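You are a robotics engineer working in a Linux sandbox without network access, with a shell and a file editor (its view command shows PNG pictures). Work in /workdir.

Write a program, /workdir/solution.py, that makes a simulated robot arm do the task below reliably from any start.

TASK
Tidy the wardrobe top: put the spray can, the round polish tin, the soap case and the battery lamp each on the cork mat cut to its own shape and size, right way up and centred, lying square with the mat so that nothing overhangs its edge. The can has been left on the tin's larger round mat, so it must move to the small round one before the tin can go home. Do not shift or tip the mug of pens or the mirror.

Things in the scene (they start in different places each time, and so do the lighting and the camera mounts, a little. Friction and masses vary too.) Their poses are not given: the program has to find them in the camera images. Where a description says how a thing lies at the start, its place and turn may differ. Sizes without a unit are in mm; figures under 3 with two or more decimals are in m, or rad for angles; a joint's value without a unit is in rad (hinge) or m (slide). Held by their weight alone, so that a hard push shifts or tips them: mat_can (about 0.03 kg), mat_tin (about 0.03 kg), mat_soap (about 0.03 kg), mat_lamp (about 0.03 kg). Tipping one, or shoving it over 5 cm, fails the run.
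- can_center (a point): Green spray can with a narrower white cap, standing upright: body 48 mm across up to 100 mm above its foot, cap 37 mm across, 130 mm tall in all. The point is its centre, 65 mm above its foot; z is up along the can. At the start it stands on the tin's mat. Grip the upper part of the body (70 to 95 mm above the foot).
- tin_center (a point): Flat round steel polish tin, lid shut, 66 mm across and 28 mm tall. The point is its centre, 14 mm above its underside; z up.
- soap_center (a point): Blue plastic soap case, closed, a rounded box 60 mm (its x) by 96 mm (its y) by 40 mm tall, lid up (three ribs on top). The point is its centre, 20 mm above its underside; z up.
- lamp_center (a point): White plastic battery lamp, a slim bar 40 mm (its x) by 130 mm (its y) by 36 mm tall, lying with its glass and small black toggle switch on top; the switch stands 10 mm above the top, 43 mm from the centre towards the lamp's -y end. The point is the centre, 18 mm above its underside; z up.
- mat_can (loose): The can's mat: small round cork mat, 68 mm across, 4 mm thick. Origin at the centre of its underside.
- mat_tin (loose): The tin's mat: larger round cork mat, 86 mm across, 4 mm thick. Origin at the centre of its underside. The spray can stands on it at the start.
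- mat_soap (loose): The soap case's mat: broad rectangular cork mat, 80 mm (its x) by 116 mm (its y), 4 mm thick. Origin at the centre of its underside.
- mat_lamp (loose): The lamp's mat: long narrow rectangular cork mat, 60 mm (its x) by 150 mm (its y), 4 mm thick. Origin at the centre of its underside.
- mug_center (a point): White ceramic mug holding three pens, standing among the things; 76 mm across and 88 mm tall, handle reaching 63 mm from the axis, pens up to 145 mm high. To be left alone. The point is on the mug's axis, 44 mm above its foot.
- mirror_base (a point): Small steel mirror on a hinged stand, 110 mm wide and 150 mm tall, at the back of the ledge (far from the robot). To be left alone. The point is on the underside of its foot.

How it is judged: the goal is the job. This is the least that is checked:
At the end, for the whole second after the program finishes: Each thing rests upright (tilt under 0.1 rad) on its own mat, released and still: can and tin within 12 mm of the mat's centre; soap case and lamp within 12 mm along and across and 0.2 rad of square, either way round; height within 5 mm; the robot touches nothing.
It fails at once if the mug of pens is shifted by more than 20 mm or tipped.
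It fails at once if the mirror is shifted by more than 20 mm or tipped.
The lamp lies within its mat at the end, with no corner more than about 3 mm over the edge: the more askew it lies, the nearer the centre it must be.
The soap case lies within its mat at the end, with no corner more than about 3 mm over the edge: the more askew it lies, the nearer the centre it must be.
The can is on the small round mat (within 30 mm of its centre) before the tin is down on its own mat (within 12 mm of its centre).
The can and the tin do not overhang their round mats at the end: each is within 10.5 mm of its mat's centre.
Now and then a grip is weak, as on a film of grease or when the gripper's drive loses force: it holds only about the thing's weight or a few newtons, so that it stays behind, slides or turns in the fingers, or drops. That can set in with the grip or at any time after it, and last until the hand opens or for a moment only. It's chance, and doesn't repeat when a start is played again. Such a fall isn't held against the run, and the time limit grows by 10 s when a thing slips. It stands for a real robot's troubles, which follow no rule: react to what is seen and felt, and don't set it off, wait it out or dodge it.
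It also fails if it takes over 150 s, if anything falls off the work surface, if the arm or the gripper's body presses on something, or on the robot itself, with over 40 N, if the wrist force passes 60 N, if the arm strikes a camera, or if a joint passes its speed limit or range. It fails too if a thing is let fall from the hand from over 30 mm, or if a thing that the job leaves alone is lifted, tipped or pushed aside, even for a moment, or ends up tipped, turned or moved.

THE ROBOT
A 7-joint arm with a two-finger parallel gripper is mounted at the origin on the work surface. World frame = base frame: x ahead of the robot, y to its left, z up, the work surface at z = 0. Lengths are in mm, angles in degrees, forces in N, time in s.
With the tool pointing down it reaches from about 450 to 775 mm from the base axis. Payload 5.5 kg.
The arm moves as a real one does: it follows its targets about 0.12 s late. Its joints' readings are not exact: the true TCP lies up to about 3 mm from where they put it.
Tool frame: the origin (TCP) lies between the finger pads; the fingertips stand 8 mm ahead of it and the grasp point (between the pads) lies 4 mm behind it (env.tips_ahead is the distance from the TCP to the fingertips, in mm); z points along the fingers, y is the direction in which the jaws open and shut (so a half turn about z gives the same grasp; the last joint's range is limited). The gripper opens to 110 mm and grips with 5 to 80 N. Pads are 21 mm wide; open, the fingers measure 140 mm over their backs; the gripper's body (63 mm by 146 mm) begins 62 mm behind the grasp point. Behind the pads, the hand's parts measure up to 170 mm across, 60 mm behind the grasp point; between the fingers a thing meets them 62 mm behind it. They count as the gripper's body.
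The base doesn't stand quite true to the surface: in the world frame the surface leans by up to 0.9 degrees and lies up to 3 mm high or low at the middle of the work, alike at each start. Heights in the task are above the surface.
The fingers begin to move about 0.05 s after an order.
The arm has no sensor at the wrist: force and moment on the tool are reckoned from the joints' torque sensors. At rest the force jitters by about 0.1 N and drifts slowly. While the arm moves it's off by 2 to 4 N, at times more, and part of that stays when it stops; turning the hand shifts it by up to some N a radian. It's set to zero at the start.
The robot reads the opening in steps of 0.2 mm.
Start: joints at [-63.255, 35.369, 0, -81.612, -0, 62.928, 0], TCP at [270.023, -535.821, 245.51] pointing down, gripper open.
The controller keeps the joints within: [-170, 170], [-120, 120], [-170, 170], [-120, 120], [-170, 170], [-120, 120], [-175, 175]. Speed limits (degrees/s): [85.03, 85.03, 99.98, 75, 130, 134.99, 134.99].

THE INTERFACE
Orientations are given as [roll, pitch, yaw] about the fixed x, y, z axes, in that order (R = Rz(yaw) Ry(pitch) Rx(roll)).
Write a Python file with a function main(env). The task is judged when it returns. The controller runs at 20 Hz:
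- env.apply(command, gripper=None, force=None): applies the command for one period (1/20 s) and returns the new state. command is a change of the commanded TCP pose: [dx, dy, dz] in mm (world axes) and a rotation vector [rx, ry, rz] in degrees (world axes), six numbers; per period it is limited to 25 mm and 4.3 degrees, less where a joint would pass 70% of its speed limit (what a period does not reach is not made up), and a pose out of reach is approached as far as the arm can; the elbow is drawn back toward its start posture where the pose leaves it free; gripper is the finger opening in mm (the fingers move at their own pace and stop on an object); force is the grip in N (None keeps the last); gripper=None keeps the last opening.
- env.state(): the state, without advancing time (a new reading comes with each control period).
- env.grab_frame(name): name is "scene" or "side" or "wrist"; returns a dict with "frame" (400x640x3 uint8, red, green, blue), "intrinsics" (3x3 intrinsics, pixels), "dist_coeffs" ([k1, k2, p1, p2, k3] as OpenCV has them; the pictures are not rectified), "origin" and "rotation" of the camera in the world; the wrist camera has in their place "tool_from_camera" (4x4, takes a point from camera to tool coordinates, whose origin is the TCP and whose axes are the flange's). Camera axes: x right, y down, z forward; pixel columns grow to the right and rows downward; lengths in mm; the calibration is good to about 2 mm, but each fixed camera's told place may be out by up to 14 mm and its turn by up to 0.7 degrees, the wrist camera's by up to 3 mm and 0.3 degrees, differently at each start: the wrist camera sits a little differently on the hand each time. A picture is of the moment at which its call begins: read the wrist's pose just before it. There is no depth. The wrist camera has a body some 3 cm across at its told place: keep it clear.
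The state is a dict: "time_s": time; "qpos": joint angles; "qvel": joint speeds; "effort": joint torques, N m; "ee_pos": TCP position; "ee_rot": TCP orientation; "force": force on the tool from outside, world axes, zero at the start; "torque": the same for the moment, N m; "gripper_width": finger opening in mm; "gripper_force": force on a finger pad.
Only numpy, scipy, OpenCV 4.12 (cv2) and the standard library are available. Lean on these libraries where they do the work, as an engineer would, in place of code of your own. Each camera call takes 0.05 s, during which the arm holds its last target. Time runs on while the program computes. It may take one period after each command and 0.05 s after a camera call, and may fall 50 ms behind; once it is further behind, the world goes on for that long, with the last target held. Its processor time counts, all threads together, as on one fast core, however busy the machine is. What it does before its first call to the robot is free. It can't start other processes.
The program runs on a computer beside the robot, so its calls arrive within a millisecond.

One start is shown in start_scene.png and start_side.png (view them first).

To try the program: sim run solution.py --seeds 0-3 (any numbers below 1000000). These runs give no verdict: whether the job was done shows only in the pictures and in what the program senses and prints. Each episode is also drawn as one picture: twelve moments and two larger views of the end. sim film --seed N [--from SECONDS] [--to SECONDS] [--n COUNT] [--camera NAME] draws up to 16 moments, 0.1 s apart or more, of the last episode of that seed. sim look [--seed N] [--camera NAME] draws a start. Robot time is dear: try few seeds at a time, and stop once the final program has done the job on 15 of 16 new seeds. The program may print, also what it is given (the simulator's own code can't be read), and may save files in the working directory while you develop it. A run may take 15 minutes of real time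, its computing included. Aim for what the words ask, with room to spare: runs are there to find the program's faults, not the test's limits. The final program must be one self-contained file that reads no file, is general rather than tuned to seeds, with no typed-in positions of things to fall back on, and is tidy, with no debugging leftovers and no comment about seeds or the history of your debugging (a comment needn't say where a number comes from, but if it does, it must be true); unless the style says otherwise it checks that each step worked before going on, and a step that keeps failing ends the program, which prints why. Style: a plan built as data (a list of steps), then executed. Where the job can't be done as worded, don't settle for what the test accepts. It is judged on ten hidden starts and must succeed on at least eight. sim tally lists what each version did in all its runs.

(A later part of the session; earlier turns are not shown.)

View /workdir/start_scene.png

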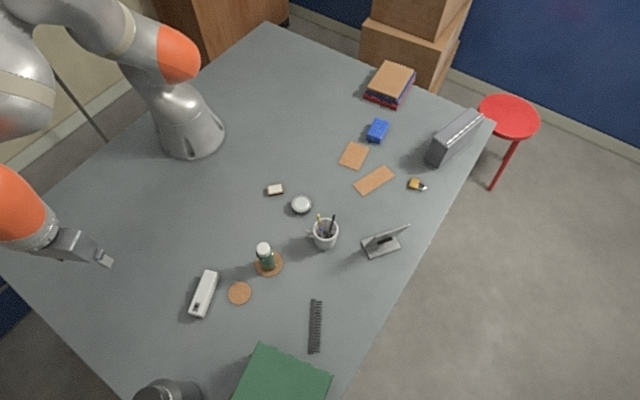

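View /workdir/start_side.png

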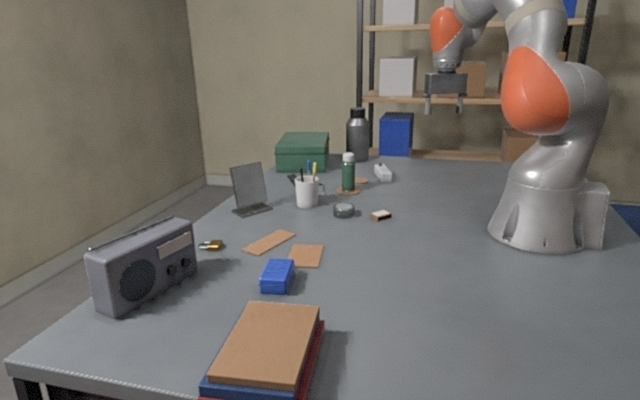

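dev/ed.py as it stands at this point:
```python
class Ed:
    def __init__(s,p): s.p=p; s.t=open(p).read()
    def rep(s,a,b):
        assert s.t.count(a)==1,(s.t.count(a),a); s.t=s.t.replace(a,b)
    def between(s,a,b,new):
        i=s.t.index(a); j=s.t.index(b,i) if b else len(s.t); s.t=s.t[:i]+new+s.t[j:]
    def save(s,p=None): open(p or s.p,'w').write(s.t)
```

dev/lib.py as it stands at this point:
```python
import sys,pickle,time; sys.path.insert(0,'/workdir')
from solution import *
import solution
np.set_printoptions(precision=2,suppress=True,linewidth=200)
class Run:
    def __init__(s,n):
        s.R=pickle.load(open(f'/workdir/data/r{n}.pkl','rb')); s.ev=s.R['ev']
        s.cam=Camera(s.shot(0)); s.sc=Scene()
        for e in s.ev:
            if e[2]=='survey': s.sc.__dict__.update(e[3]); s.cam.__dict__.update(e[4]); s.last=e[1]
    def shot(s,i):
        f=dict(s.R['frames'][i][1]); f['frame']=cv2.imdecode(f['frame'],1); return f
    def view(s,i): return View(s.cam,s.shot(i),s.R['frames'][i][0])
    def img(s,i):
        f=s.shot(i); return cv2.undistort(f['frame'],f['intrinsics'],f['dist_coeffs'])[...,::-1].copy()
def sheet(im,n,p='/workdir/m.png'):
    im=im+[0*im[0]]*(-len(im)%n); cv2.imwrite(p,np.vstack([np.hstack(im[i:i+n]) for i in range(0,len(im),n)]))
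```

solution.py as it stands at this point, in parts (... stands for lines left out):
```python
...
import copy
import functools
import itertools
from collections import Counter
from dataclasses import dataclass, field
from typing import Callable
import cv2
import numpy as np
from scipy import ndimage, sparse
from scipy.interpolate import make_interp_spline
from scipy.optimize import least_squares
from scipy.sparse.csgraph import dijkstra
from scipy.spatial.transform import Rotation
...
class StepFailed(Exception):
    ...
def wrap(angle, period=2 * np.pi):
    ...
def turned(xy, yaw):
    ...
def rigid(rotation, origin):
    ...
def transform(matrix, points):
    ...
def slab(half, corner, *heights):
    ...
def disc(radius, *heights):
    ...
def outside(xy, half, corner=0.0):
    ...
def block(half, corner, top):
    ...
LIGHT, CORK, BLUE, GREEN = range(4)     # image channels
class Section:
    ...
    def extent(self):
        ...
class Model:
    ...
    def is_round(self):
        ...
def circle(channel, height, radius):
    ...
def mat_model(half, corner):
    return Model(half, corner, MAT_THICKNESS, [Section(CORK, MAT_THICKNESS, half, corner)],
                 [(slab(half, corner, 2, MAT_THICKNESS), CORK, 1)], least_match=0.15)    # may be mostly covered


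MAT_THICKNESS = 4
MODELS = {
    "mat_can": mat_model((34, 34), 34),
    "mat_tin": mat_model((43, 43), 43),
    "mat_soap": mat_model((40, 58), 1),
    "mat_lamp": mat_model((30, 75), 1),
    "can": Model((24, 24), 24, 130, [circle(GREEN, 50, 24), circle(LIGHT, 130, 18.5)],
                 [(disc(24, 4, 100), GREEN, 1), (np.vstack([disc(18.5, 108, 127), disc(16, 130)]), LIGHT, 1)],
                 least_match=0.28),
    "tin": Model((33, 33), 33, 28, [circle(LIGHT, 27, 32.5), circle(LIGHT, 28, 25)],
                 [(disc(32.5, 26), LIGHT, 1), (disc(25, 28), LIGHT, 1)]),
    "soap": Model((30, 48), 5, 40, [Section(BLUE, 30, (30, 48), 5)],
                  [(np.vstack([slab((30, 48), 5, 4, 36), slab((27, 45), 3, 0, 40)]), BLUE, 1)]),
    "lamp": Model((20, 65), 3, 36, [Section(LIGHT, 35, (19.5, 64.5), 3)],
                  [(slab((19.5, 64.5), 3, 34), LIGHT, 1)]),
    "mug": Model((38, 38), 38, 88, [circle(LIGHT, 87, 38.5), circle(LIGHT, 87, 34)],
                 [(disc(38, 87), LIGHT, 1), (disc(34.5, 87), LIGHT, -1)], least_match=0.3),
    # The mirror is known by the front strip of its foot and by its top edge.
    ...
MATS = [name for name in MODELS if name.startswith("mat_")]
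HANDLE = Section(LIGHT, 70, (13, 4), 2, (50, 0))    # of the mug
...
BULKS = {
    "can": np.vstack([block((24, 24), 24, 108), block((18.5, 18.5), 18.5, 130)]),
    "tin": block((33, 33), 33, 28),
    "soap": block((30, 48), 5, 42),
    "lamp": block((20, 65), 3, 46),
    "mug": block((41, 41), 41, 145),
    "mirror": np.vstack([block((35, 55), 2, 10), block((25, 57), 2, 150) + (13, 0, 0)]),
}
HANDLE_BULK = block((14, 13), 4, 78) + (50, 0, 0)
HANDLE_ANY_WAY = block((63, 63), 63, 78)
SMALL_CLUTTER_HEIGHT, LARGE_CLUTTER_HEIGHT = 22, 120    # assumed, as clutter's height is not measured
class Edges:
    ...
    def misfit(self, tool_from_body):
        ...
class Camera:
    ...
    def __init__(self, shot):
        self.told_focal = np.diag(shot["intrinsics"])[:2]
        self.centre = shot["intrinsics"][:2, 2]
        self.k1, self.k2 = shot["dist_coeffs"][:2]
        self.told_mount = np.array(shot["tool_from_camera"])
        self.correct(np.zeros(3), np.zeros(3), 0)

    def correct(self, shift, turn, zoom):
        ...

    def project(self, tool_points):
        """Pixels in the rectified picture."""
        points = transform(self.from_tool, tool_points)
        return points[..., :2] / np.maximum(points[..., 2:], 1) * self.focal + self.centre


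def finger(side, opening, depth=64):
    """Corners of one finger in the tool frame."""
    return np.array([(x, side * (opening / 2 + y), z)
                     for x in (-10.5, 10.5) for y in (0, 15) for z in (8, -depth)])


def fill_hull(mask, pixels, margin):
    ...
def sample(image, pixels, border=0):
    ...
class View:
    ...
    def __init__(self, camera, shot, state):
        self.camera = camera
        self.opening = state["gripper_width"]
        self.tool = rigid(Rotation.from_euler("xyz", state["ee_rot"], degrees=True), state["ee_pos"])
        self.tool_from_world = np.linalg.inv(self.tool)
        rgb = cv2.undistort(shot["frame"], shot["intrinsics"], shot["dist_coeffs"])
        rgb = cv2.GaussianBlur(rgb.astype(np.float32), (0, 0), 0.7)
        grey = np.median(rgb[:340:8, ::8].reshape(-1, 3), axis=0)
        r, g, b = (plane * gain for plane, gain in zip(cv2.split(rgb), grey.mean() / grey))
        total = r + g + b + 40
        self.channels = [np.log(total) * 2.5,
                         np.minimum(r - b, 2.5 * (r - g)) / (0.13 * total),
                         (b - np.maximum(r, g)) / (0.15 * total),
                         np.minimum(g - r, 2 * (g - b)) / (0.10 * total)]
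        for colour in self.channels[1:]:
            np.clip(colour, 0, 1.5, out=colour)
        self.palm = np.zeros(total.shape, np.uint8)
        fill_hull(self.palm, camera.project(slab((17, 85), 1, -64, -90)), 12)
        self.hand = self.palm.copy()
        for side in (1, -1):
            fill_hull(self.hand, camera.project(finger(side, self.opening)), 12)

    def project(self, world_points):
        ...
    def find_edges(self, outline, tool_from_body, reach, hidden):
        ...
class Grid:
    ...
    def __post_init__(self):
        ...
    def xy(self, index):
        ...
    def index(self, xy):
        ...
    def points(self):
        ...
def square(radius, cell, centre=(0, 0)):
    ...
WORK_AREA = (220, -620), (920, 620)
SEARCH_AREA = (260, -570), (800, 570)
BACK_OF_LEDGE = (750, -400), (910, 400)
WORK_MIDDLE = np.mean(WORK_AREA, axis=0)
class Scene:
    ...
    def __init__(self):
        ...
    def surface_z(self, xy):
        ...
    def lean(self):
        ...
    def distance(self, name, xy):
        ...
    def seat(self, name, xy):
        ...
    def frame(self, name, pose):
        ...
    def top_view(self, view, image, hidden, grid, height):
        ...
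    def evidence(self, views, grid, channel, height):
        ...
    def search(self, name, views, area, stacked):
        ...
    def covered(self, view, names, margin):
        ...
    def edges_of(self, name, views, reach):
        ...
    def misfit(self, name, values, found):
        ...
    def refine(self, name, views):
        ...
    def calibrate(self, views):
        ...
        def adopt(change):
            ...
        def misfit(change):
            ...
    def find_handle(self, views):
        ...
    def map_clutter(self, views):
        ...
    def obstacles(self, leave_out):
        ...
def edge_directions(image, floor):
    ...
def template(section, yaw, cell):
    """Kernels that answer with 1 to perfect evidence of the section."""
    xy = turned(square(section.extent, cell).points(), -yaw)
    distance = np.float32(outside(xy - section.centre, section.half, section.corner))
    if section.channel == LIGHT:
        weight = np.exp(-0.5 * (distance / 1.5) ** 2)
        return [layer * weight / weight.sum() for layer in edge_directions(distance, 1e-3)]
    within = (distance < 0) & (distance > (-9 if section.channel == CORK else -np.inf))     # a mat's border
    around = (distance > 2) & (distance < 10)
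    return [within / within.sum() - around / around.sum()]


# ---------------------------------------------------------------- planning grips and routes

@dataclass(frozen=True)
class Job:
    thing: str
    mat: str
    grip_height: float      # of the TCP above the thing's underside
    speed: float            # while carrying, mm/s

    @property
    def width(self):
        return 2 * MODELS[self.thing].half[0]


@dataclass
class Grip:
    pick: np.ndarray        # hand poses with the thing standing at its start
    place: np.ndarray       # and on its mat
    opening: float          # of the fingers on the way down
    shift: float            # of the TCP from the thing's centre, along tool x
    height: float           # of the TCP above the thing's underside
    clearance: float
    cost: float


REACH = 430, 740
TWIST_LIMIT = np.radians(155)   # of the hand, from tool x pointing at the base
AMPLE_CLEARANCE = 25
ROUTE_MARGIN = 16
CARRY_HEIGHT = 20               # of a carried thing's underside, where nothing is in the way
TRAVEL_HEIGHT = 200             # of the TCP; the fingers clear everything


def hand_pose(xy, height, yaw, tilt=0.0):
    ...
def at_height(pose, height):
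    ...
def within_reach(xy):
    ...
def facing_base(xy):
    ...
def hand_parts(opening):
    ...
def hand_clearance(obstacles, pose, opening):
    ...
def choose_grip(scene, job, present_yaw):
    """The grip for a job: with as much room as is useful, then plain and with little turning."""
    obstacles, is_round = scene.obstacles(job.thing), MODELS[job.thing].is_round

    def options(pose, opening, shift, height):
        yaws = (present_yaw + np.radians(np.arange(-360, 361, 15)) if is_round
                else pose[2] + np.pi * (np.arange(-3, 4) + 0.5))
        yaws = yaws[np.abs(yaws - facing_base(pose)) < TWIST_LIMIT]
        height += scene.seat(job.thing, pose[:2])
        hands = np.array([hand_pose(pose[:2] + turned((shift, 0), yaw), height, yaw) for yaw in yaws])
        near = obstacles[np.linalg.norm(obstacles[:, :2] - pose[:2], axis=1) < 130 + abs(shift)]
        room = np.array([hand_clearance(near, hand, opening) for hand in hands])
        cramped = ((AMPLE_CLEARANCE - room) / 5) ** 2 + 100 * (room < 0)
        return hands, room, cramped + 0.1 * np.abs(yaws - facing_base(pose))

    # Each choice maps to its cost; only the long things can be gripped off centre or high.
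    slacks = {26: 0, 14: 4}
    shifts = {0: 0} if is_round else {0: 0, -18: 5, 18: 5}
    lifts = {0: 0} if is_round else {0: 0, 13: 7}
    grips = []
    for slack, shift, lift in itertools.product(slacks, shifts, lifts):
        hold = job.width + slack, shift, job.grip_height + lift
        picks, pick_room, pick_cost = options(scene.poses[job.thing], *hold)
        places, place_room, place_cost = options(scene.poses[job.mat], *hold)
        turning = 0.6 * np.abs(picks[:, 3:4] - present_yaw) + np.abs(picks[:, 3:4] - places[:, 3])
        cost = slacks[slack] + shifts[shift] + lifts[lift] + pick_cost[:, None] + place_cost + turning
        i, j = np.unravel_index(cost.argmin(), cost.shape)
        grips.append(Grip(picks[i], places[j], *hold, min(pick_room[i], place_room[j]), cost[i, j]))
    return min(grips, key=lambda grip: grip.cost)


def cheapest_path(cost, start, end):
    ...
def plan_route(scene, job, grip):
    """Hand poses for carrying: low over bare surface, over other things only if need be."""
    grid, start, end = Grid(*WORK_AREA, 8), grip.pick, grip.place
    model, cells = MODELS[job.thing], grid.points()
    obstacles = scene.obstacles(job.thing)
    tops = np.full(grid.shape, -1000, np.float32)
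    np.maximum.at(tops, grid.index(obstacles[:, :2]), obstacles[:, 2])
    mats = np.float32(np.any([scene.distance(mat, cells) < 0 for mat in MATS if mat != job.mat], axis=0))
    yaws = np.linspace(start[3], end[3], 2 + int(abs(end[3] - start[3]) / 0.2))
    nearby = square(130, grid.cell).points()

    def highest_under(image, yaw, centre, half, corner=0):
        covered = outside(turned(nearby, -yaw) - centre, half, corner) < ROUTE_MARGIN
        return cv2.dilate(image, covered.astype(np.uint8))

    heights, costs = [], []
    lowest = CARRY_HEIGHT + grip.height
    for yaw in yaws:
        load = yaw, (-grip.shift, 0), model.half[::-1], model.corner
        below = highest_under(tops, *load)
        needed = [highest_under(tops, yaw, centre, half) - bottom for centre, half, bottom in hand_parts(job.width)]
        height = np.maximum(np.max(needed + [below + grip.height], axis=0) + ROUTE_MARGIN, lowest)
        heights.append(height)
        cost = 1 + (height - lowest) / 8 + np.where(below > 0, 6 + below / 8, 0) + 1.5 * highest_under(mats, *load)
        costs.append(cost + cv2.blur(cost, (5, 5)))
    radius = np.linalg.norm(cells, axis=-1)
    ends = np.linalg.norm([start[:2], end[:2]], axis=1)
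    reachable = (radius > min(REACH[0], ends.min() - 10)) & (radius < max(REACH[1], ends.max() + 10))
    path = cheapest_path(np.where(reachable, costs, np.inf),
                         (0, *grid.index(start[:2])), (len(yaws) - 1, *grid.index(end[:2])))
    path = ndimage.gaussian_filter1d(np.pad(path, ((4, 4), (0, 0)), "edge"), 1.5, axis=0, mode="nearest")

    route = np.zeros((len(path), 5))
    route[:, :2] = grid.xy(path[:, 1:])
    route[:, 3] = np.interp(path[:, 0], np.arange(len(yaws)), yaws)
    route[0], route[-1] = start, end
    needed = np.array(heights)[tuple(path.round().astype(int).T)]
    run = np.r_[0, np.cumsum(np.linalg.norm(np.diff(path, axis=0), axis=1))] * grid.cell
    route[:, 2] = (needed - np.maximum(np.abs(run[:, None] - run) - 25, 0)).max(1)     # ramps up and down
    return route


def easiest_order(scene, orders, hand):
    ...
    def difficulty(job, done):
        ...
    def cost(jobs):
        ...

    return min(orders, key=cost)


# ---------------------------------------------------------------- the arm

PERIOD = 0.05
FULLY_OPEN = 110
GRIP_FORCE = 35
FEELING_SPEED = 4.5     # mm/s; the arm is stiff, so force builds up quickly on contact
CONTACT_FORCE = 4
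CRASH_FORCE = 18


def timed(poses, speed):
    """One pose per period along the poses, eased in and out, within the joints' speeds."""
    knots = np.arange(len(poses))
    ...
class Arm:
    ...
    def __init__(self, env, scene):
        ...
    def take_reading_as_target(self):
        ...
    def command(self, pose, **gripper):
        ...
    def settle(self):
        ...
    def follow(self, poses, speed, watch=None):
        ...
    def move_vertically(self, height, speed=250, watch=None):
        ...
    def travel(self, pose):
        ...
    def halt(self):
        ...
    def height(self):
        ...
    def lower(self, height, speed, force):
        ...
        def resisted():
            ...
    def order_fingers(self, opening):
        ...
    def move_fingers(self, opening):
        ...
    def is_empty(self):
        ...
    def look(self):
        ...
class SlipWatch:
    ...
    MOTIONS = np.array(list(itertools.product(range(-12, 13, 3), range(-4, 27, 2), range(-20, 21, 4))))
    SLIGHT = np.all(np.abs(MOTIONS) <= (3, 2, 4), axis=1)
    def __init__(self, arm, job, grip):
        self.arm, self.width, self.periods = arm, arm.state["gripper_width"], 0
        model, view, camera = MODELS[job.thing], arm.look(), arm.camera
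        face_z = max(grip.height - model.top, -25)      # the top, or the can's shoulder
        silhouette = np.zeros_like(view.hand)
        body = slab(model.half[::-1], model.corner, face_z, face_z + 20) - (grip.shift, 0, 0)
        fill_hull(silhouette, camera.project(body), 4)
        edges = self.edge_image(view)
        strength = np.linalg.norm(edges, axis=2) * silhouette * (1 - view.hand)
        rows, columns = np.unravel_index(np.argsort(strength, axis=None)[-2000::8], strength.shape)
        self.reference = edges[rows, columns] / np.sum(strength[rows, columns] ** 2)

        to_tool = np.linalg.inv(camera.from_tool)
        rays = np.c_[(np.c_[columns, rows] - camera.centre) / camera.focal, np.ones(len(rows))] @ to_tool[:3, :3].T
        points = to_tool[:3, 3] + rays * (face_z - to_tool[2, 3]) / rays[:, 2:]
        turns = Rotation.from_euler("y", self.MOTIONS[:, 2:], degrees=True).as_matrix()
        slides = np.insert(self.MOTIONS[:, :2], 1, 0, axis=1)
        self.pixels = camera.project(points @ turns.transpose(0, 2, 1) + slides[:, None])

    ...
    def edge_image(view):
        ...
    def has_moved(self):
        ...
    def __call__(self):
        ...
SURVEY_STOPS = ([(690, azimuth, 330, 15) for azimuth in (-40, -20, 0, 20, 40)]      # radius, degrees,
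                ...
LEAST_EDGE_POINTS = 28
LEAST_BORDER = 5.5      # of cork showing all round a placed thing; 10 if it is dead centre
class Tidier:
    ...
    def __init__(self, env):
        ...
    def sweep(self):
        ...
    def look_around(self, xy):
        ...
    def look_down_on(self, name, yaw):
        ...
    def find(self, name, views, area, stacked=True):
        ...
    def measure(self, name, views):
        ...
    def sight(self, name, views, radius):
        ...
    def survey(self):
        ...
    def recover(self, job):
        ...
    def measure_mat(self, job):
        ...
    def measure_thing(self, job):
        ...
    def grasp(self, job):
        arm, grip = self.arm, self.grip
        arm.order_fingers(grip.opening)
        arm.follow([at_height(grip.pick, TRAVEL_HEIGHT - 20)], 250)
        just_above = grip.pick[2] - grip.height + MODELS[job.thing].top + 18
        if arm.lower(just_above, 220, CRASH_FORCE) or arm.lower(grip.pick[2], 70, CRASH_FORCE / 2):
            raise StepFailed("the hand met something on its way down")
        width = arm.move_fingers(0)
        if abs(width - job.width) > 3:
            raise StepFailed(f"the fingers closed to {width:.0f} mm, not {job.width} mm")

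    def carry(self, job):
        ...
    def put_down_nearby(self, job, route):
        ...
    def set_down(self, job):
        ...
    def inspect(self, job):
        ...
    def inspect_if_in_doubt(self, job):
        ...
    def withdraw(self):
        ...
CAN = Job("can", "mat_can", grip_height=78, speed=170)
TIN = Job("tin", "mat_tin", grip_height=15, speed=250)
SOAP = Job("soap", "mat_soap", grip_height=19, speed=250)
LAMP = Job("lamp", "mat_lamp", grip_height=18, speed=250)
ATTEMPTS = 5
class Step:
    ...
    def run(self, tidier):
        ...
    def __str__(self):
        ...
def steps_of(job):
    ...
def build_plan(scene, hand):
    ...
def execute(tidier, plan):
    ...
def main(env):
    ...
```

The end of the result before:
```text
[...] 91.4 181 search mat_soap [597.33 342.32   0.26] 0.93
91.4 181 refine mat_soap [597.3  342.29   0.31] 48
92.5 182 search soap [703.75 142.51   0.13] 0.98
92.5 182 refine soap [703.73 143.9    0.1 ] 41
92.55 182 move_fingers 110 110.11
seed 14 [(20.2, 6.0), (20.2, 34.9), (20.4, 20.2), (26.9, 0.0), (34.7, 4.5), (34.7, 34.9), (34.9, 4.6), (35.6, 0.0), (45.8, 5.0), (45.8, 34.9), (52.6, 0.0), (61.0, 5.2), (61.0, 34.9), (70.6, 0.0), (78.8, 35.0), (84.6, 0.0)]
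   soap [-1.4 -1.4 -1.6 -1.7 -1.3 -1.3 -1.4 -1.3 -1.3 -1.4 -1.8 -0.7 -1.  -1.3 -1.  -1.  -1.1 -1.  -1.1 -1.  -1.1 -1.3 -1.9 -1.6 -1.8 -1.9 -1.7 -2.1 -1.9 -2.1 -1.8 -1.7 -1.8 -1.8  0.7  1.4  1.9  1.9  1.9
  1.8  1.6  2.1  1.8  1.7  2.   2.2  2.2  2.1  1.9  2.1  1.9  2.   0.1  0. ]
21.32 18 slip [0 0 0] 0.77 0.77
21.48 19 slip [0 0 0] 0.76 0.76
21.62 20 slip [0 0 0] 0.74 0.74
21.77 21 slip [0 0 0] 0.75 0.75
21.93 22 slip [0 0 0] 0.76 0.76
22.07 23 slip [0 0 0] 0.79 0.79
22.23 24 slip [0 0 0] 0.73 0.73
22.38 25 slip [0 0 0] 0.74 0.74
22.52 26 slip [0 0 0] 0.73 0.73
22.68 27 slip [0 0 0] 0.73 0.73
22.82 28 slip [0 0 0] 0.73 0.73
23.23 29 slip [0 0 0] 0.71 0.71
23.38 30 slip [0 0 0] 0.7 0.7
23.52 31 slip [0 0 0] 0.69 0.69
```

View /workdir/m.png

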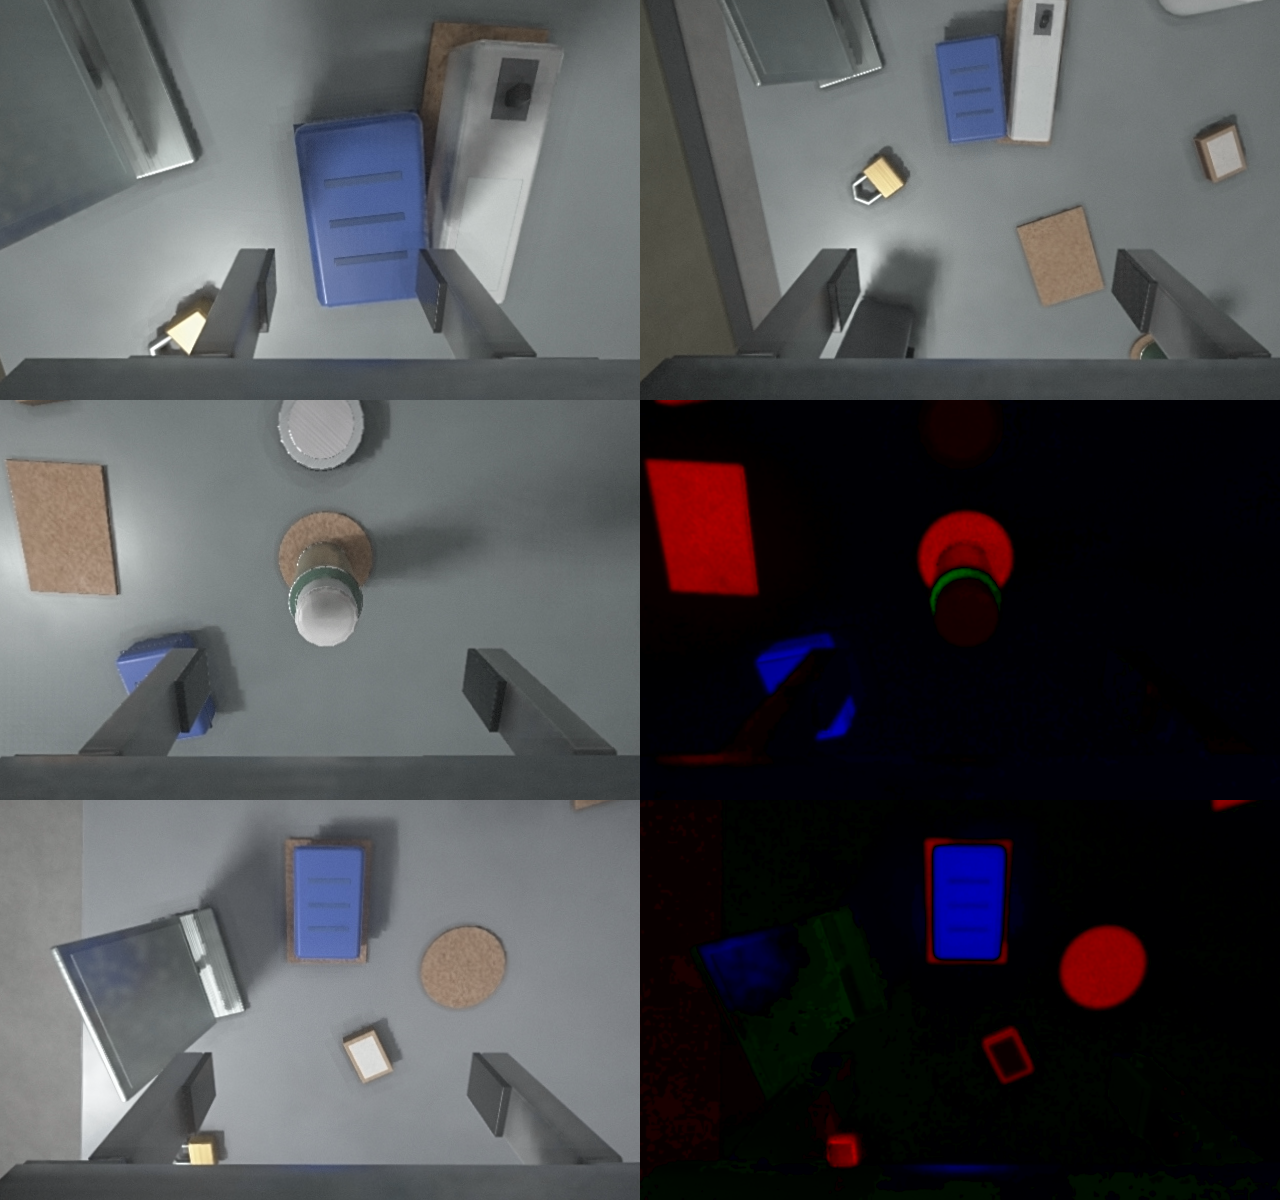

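```bash
cd /workdir; python3 - <<'E'
import sys; sys.path.insert(0,'dev')
from ed import Ed
e=Ed('solution.py')
e.rep('''        self.k1, self.k2 = shot["dist_coeffs"][:2]\n''','')
e.rep("def finger(side, opening, depth=64):","def finger(side, opening):"); e.rep("(8, -depth)","(8, -64)")
e.rep("self.tool = rigid(","tool = rigid("); e.rep("np.linalg.inv(self.tool)","np.linalg.inv(tool)")
e.rep("np.minimum(r - b, 2.5 * (r - g)) / (0.13 * total)","np.minimum(1.5 * (r - b), 2.5 * (r - g)) / (0.15 * total)")
e.rep("CONTACT_FORCE = 4","CONTACT_FORCE = 3")
e.rep('''
    @property
    def width(self):
        return 2 * MODELS[self.thing].half[0]
''','')
e.rep("    opening: float          # of the fingers on the way down\n","    half: tuple             # the thing's half sizes along tool x and between the jaws\n    opening: float          # of the fingers on the way down\n")
e.rep('''    clearance: float
    cost: float
''','''    clearance: float
    cost: float

    @property
    def width(self):
        return 2 * self.half[1]
''')
e.between("    obstacles, is_round = scene","        yaws = yaws[np.abs",'''    obstacles, model = scene.obstacles(job.thing), MODELS[job.thing]
    across, endwise = model.half[::-1], model.half

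    def options(pose, half, opening, shift, height):
        yaws = (present_yaw + np.radians(np.arange(-360, 361, 15)) if model.is_round
                else pose[2] + np.pi * (np.arange(-3, 4) + 0.5 * (half == across)))
''')
e.between("    # Each choice maps","        picks, pick_room",'''    # Each choice maps to its cost; only the long things can be gripped off centre, endwise or high.
    slacks, holds, lifts = {26: 0, 14: 4}, {(across, 0): 0}, {0: 0}
    if not model.is_round:
        holds |= {(across, -18): 5, (across, 18): 5, (across, -34): 16, (across, 34): 16, (endwise, 0): 12}
        lifts |= {13: 7}
    grips = []
    for slack, (half, shift), lift in itertools.product(slacks, holds, lifts):
        opening = 2 * half[1] + slack
        if opening > FULLY_OPEN:
            continue
        hold = half, opening, shift, job.grip_height + lift
''')
e.rep("shifts[shift]","holds[half, shift]")
e.rep("FULLY_OPEN = 110\n",""); e.rep("REACH = 430, 740\n","REACH = 430, 740\nFULLY_OPEN = 110\n")
e.rep("(-grip.shift, 0), model.half[::-1]","(-grip.shift, 0), grip.half")
e.rep("hand_parts(job.width)","hand_parts(grip.width)")
e.rep("slab(model.half[::-1], model.corner, face_z","slab(grip.half, model.corner, face_z")
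e.rep("abs(width - job.width)","abs(width - grip.width)"); e.rep("{job.width}","{grip.width}")
e.rep("    path = cheapest_path(np.where(reachable, costs","    turnable = np.abs(yaws[:, None, None] - facing_base(cells)) < TWIST_LIMIT + 0.1\n    path = cheapest_path(np.where(reachable & turnable, costs")
e.save()
E
cat > dev/t9.py <<'E'
from lib import *
import dataclasses
alts={'old':[circle(GREEN,50,24),circle(LIGHT,130,18.5)],'cap':[circle(LIGHT,130,18.5)],'cap+rim':[circle(LIGHT,130,18.5),circle(LIGHT,103,24)],'cap+g':[circle(LIGHT,130,18.5),circle(GREEN,103,24)]}
base=MODELS['can']
for n in range(3,17):
    r=Run(n); sc=r.sc; V=[r.view(i) for i in range(r.last-9,r.last+1)]; P=dict(sc.poses)
    f=[e[1] for e in r.ev if e[2]=='search' and e[3]=='can'][1]; o=[]
    for k,a in alts.items():
        MODELS['can']=dataclasses.replace(base,sections=a)
        res=[sc.search('can',v,square(30,2,P['mat_tin'][:2]),True) for v in (V,[r.view(f)])]
        sc.poses['mat_tin']=P['mat_tin']; rv=sc.search('can',V,Grid(*SEARCH_AREA,2.5),False)[1]
        o.append(f"{k} "+' '.join(f"{q:.2f}({np.linalg.norm(p[:2]-P['can'][:2]):.0f})" for p,q in res)+f" r{rv:.2f}")
    MODELS['can']=base
    for k in('tin','lamp','mug'):
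        MODELS['x']=MODELS[k]; o.append(f"{k} {sc.search(k,V,Grid(*SEARCH_AREA,2.5),False)[1]:.2f} r{sc.search('x',V,Grid(*SEARCH_AREA,2.5),False)[1]:.2f}"); del MODELS['x']
    old=len(sc.clutter); sc.map_clutter(V); o.append(f"clut {old}>{len(sc.clutter)} small {(sc.clutter[:,2]<30).sum()}")
    e=[e for e in r.ev if e[2]=='refine' and e[3]=='mat_soap'][-1]; sc.poses['soap']=[x for x in r.ev if x[2]=='refine' and x[3]=='soap'][-1][4]; W=[r.view(e[1]-1),r.view(e[1])]
    sc.poses['mat_soap'],q=sc.search('mat_soap',W,square(20,2,e[4][:2]),True); k=sc.refine('mat_soap',W); o.append(f"ms {q:.2f} {k} {np.linalg.norm((sc.poses['soap']-sc.poses['mat_soap'])[:2]):.1f}")
    print(n,' | '.join(o))
r=Run(13); sc=r.sc
for e in r.ev:
    if e[2]=='refine' and e[3]!='mug': sc.poses[e[3]]=e[4]
print(choose_grip(sc,SOAP,1.6))
E
OPENBLAS_NUM_THREADS=1 python3 dev/t9.py
```

```text
3 old 0.36(4) 0.48(3) r0.13 | cap 0.56(4) 0.85(3) r0.26 | cap+rim 0.46(1) 0.72(3) r0.21 | cap+g 0.33(4) 0.47(1) r0.21 | tin 0.67 r0.43 | lamp 0.90 r0.53 | mug 0.57 r0.20 | clut 1572>1852 small 307 | ms 0.53 80 1.1
4 old 0.43(3) 0.00(105) r0.16 | cap 0.78(3) 0.00(105) r0.31 | cap+rim 0.64(3) 0.00(105) r0.22 | cap+g 0.42(3) 0.00(105) r0.20 | tin 0.65 r0.32 | lamp 0.85 r0.58 | mug 0.59 r0.23 | clut 1574>1914 small 304 | ms 0.52 79 0.3
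5 old 0.50(1) 0.00(29) r0.16 | cap 0.69(1) 0.00(29) r0.32 | cap+rim 0.43(1) 0.00(44) r0.24 | cap+g 0.40(1) 0.00(29) r0.21 | tin 0.68 r0.41 | lamp 0.71 r0.54 | mug 0.58 r0.23 | clut 1901>2079 small 252 | ms 0.56 86 2.4
6 old 0.49(1) 0.00(111) r0.16 | cap 0.69(1) 0.00(111) r0.29 | cap+rim 0.55(1) 0.00(111) r0.23 | cap+g 0.39(1) 0.00(111) r0.19 | tin 0.68 r0.40 | lamp 0.91 r0.51 | mug 0.60 r0.18 | clut 1553>2067 small 228 | ms 0.44 80 1.0
7 old 0.43(2) 0.46(2) r0.15 | cap 0.64(2) 0.84(2) r0.30 | cap+rim 0.53(1) 0.65(2) r0.25 | cap+g 0.34(2) 0.47(2) r0.18 | tin 0.76 r0.34 | lamp 0.80 r0.50 | mug 0.60 r0.20 | clut 1784>1808 small 253 | ms 0.48 74 1.9
8 old 0.48(2) 0.49(3) r0.14 | cap 0.70(2) 0.85(3) r0.28 | cap+rim 0.55(2) 0.67(3) r0.25 | cap+g 0.37(2) 0.49(3) r0.21 | tin 0.72 r0.40 | lamp 0.86 r0.49 | mug 0.59 r0.17 | clut 1806>1837 small 245 | ms 0.53 86 1.5
9 old 0.47(1) 0.42(2) r0.16 | cap 0.77(1) 0.84(2) r0.32 | cap+rim 0.60(1) 0.65(2) r0.23 | cap+g 0.40(1) 0.43(2) r0.21 | tin 0.57 r0.37 | lamp 0.85 r0.55 | mug 0.51 r0.18 | clut 1618>1543 small 711 | ms 0.53 85 1.6
10 old 0.48(2) 0.46(3) r0.17 | cap 0.81(2) 0.84(3) r0.34 | cap+rim 0.62(2) 0.64(3) r0.26 | cap+g 0.45(2) 0.47(3) r0.20 | tin 0.81 r0.38 | lamp 0.90 r0.47 | mug 0.56 r0.19 | clut 1820>1802 small 249 | ms 0.53 79 0.9
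11 old 0.45(1) 0.46(2) r0.16 | cap 0.67(2) 0.82(2) r0.32 | cap+rim 0.55(1) 0.65(2) r0.24 | cap+g 0.36(2) 0.46(2) r0.19 | tin 0.57 r0.42 | lamp 0.75 r0.50 | mug 0.59 r0.18 | clut 1913>1836 small 238 | ms 0.48 84 2.1
12 old 0.51(3) 0.48(3) r0.14 | cap 0.73(3) 0.82(3) r0.29 | cap+rim 0.56(1) 0.64(3) r0.21 | cap+g 0.42(3) 0.48(3) r0.20 | tin 0.77 r0.46 | lamp 0.69 r0.48 | mug 0.62 r0.20 | clut 1984>1975 small 246 | ms 0.50 85 1.3
13 old 0.41(2) 0.44(2) r0.14 | cap 0.68(2) 0.83(2) r0.27 | cap+rim 0.57(2) 0.66(2) r0.25 | cap+g 0.36(2) 0.45(2) r0.21 | tin 0.64 r0.31 | lamp 0.89 r0.56 | mug 0.56 r0.22 | clut 1747>1793 small 754 | ms 0.92 96 225.6
14 old 0.40(3) 0.41(4) r0.14 | cap 0.72(3) 0.81(4) r0.27 | cap+rim 0.55(3) 0.65(4) r0.23 | cap+g 0.36(3) 0.41(4) r0.16 | tin 0.56 r0.36 | lamp 0.84 r0.56 | mug 0.62 r0.19 | clut 1696>1762 small 244 | ms 0.44 85 2.5
15 old 0.26(2) 0.31(4) r0.16 | cap 0.39(2) 0.59(4) r0.33 | cap+rim 0.31(2) 0.46(3) r0.25 | cap+g 0.20(2) 0.31(4) r0.18 | tin 0.60 r0.37 | lamp 0.76 r0.43 | mug 0.65 r0.19 | clut 1803>1728 small 278 | ms 0.39 79 0.4
16 old 0.47(3) 0.41(3) r0.14 | cap 0.69(3) 0.71(3) r0.27 | cap+rim 0.54(3) 0.57(2) r0.21 | cap+g 0.38(3) 0.40(3) r0.22 | tin 0.71 r0.38 | lamp 0.76 r0.50 | mug 0.60 r0.20 | clut 1954>1873 small 231 | ms 0.23 73 1.7
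Grip(pick=array([703.69, 143.8 ,  19.  ,   3.24,   0.  ]), place=array([597.32, 342.33,  23.  ,   3.45,   0.  ]), half=(30, 48), opening=110, shift=0, height=19, clearance=np.float64(20.28847243314336), cost=np.float64(18.116050635153528))
```

```bash
cd /workdir; python3 - <<'E'
import sys; sys.path.insert(0,'dev')
from ed import Ed
e=Ed('solution.py')
e.rep("least_match=0.28","least_match=0.19"); e.rep("least_match=0.15","least_match=0.1")
e.rep("3, 34), LIGHT, 1)])","3, 34), LIGHT, 1)], least_match=0.5)")
e.save()
e.rep("(across, 34): 16, (endwise, 0): 12","(across, 34): -20, (endwise, 0): -40"); e.save('dev/forced.py')
E
awk 'length>120{print FILENAME": "FNR}' solution.py; sim run dev/forced.py --seeds 17
```

```text
seed 17: ran (86.27 s, 3.32 s of it while the program computed)
  peaks (forces smoothed over 0.04 s; joint_speed as a share of its limit): {'wrist_N': 24.53, 'joint_speed': 0.57}
  printed:
    can in place at 29 s: 0.5 mm from the mat's centre, narrowest border 9.5 mm
    carry tin failed at 35 s: the grip lost its force
    tin in place at 53 s: 0.7 mm from the mat's centre, narrowest border 9.3 mm
    lamp in place at 71 s: 1.6 mm from the mat's centre, narrowest border 8.6 mm
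    soap in place at 85 s: 0.7 mm from the mat's centre, narrowest border 9.5 mm
    All four things are on their mats.
seed 17 drawn, picture: /workdir/pics/film_25_17.png
1 run
```

```bash
cd /workdir; md5sum solution.py; sim run solution.py --seeds 100-103 | tee dev/f1.txt
```

```text
efdac6252c735cb30dfa03082a25dd6b  solution.py
seed 100: ran (93.19 s, 3.34 s of it while the program computed)
  peaks (forces smoothed over 0.04 s; joint_speed as a share of its limit): {'wrist_N': 10.83, 'joint_speed': 0.58}
  printed:
    soap in place at 27 s: 0.7 mm from the mat's centre, narrowest border 9.3 mm
    carry lamp failed at 37 s: it slid or turned in the fingers
    lamp in place at 60 s: 1.6 mm from the mat's centre, narrowest border 8.5 mm
    can in place at 73 s: 1.2 mm from the mat's centre, narrowest border 8.8 mm
    tin in place at 89 s: 1.0 mm from the mat's centre, narrowest border 9.0 mm
    soap in place at 92 s: 0.7 mm from the mat's centre, narrowest border 9.3 mm
    All four things are on their mats.
seed 101: ran (87.57 s, 3.47 s of it while the program computed)
  peaks (forces smoothed over 0.04 s; joint_speed as a share of its limit): {'wrist_N': 8.71, 'joint_speed': 0.58}
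  printed:
    can in place at 34 s: 1.0 mm from the mat's centre, narrowest border 9.0 mm
    tin in place at 50 s: 0.6 mm from the mat's centre, narrowest border 9.4 mm
    soap in place at 67 s: 0.4 mm from the mat's centre, narrowest border 9.5 mm
    lamp in place at 86 s: 0.7 mm from the mat's centre, narrowest border 9.4 mm
    All four things are on their mats.
seed 102: ran (88.96 s, 3.51 s of it while the program computed)
  peaks (forces smoothed over 0.04 s; joint_speed as a share of its limit): {'wrist_N': 11.23, 'joint_speed': 0.55}
  printed:
    soap in place at 31 s: 1.1 mm from the mat's centre, narrowest border 9.1 mm
    lamp in place at 52 s: 1.1 mm from the mat's centre, narrowest border 8.8 mm
    can in place at 70 s: 0.3 mm from the mat's centre, narrowest border 9.7 mm
    tin in place at 88 s: 0.4 mm from the mat's centre, narrowest border 9.6 mm
    All four things are on their mats.
seed 103: ran (81.03 s, 3.38 s of it while the program computed)
  peaks (forces smoothed over 0.04 s; joint_speed as a share of its limit): {'wrist_N': 14.75, 'joint_speed': 0.59}
  printed:
    soap in place at 29 s: 2.0 mm from the mat's centre, narrowest border 7.8 mm
    lamp in place at 46 s: 1.2 mm from the mat's centre, narrowest border 8.7 mm
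    can in place at 66 s: 0.8 mm from the mat's centre, narrowest border 9.2 mm
    tin in place at 80 s: 0.5 mm from the mat's centre, narrowest border 9.5 mm
    All four things are on their mats.
seed 100 drawn, picture: /workdir/pics/film_29_100.png
seed 101 drawn, picture: /workdir/pics/film_29_101.png
seed 102 drawn, picture: /workdir/pics/film_29_102.png
seed 103 drawn, picture: /workdir/pics/film_29_103.png
4 run
```

```bash
cd /workdir; cat > dev/verify.py <<'E'
import sys,subprocess,cv2,numpy as np,re
rows=[]
txt=open(sys.argv[1]).read()
for s,p in re.findall(r'seed (\d+) drawn, picture: (\S+)',txt):
    o=subprocess.run(['sim','film','--seed',s,'--n','2','--camera','scene'],capture_output=True,text=True).stdout
    m=cv2.imread(re.search(r'/\S+png',o)[0]); print(s,m.shape)
    f=cv2.imread(p)[675:,600:]
    m=m[:,:np.flatnonzero(m.max((0,2))>0).max()+1]
    rows.append(np.hstack([cv2.resize(m,(1200,450),interpolation=cv2.INTER_CUBIC),cv2.resize(f[110:380,110:470],(600,450),interpolation=cv2.INTER_CUBIC)]))
cv2.imwrite('m.png',np.vstack(rows))
E
python3 dev/verify.py dev/f1.txt
```

View /workdir/m.png

```text
100 (450, 1200, 3)
101 (450, 1200, 3)
102 (450, 1200, 3)
103 (450, 1200, 3)
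```

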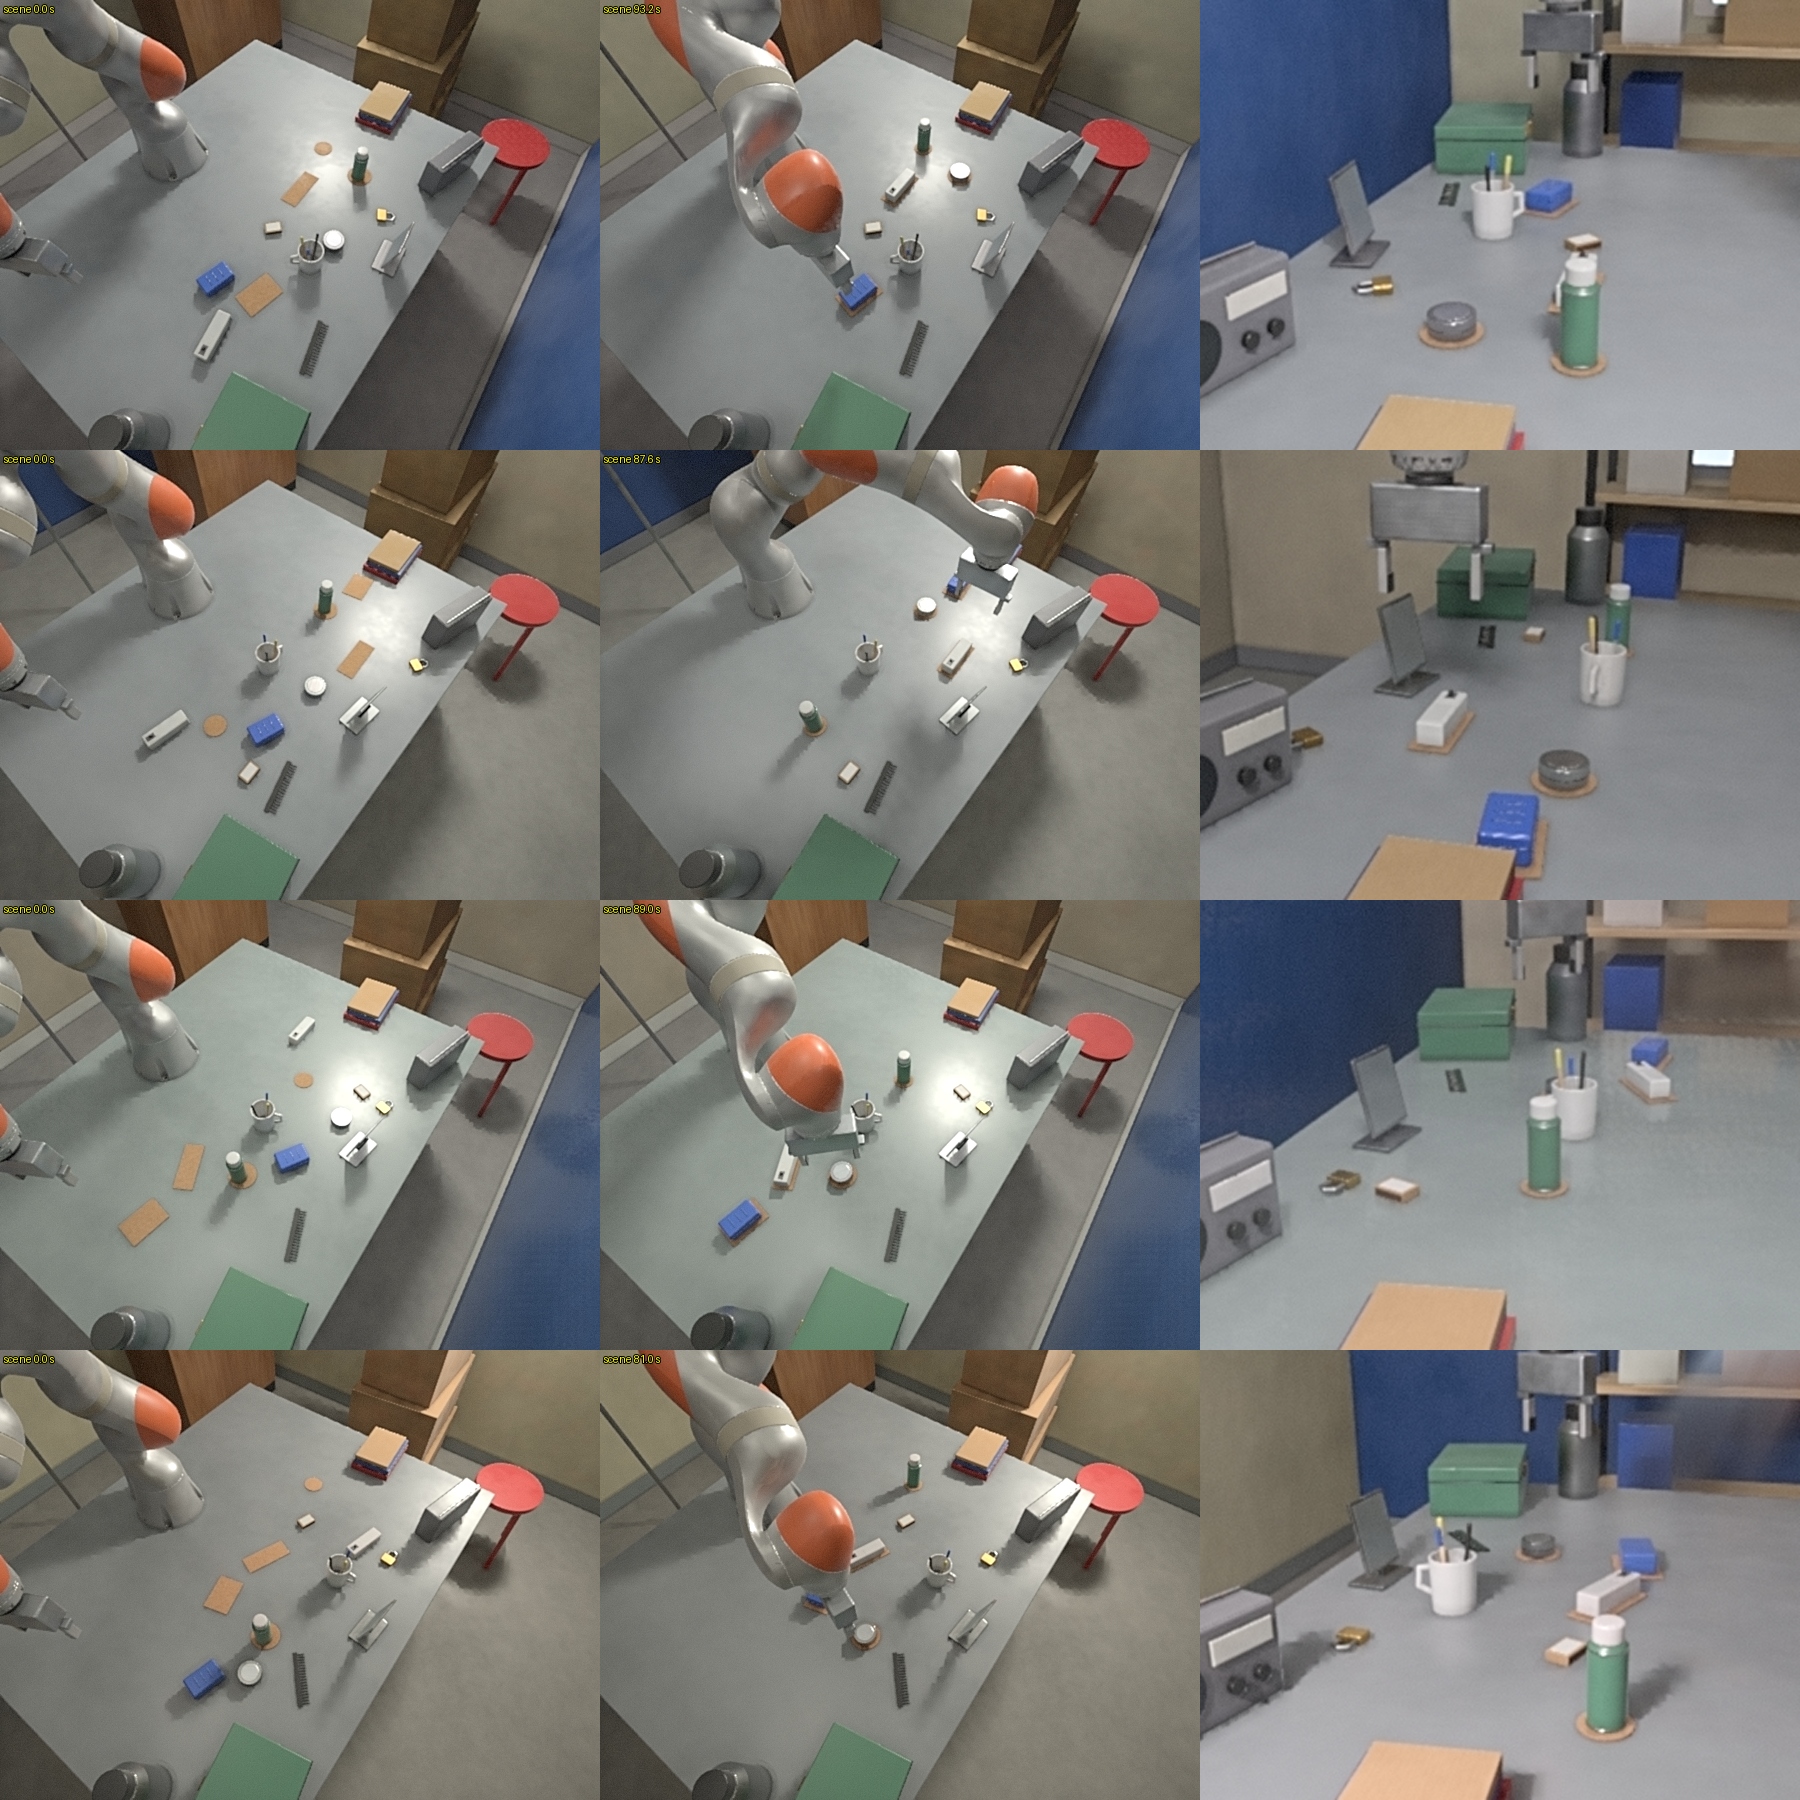

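```bash
cd /workdir; cat > dev/t10.py <<'E'
from lib import *
im=[]
for n in range(3,17):
    r=Run(n); sc=r.sc; V=[r.view(i) for i in range(r.last-9,r.last+1)]
    g=Grid(*WORK_AREA,4); vo=c=0
    for v in V:
        light=np.uint8(30*(v.channels[LIGHT]-9)); d=cv2.subtract(cv2.medianBlur(light,91),light)
        tex=cv2.blur(np.abs(cv2.Laplacian(v.channels[LIGHT],-1)),(9,9))
        o,s=sc.top_view(v,np.float32((cv2.blur(d,(5,5))>22)&(tex>0.11)),sc.covered(v,sc.poses,6),g,8); vo=vo+o*s; c=c+s
    m=vo>0.55*np.maximum(c,2); im.append(cv2.copyMakeBorder(np.uint8(m[::-1,::-1])*255,1,1,1,1,0,value=120))
    L,k=ndimage.label(m&(abs(g.points()[...,1]+270)<130)&(g.points()[...,0]>700))
    if not k: continue
    ctr=g.points()[L==np.bincount(L.ravel())[1:].argmax()+1].mean(0); G=square(60,1,ctr)
    a=[np.hypot(*sc.evidence(V,G,LIGHT,h)).__pow__(4).mean() for h in range(-4,20)]
    print(n,ctr,'sharpest at',np.argmax(a)-4)
sheet(im,5)
E
python3 dev/t10.py
```

View /workdir/m.png

```text
3 [ 807.4 -254.8] sharpest at 4
4 [ 809.89 -280.96] sharpest at 3
5 [ 792.85 -234.68] sharpest at 3
6 [ 753.69 -221.75] sharpest at 4
7 [ 804.39 -256.71] sharpest at 3
8 [ 811.24 -253.33] sharpest at 4
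9 [ 801.18 -295.79] sharpest at 3
10 [ 791.46 -265.74] sharpest at 5
11 [ 761.47 -279.49] sharpest at 4
12 [ 810.07 -278.33] sharpest at 2
13 [ 828.14 -261.43] sharpest at 4
14 [ 807.1  -300.73] sharpest at 4
15 [ 793.46 -255.49] sharpest at 1
16 [ 780.06 -274.66] sharpest at 3
```

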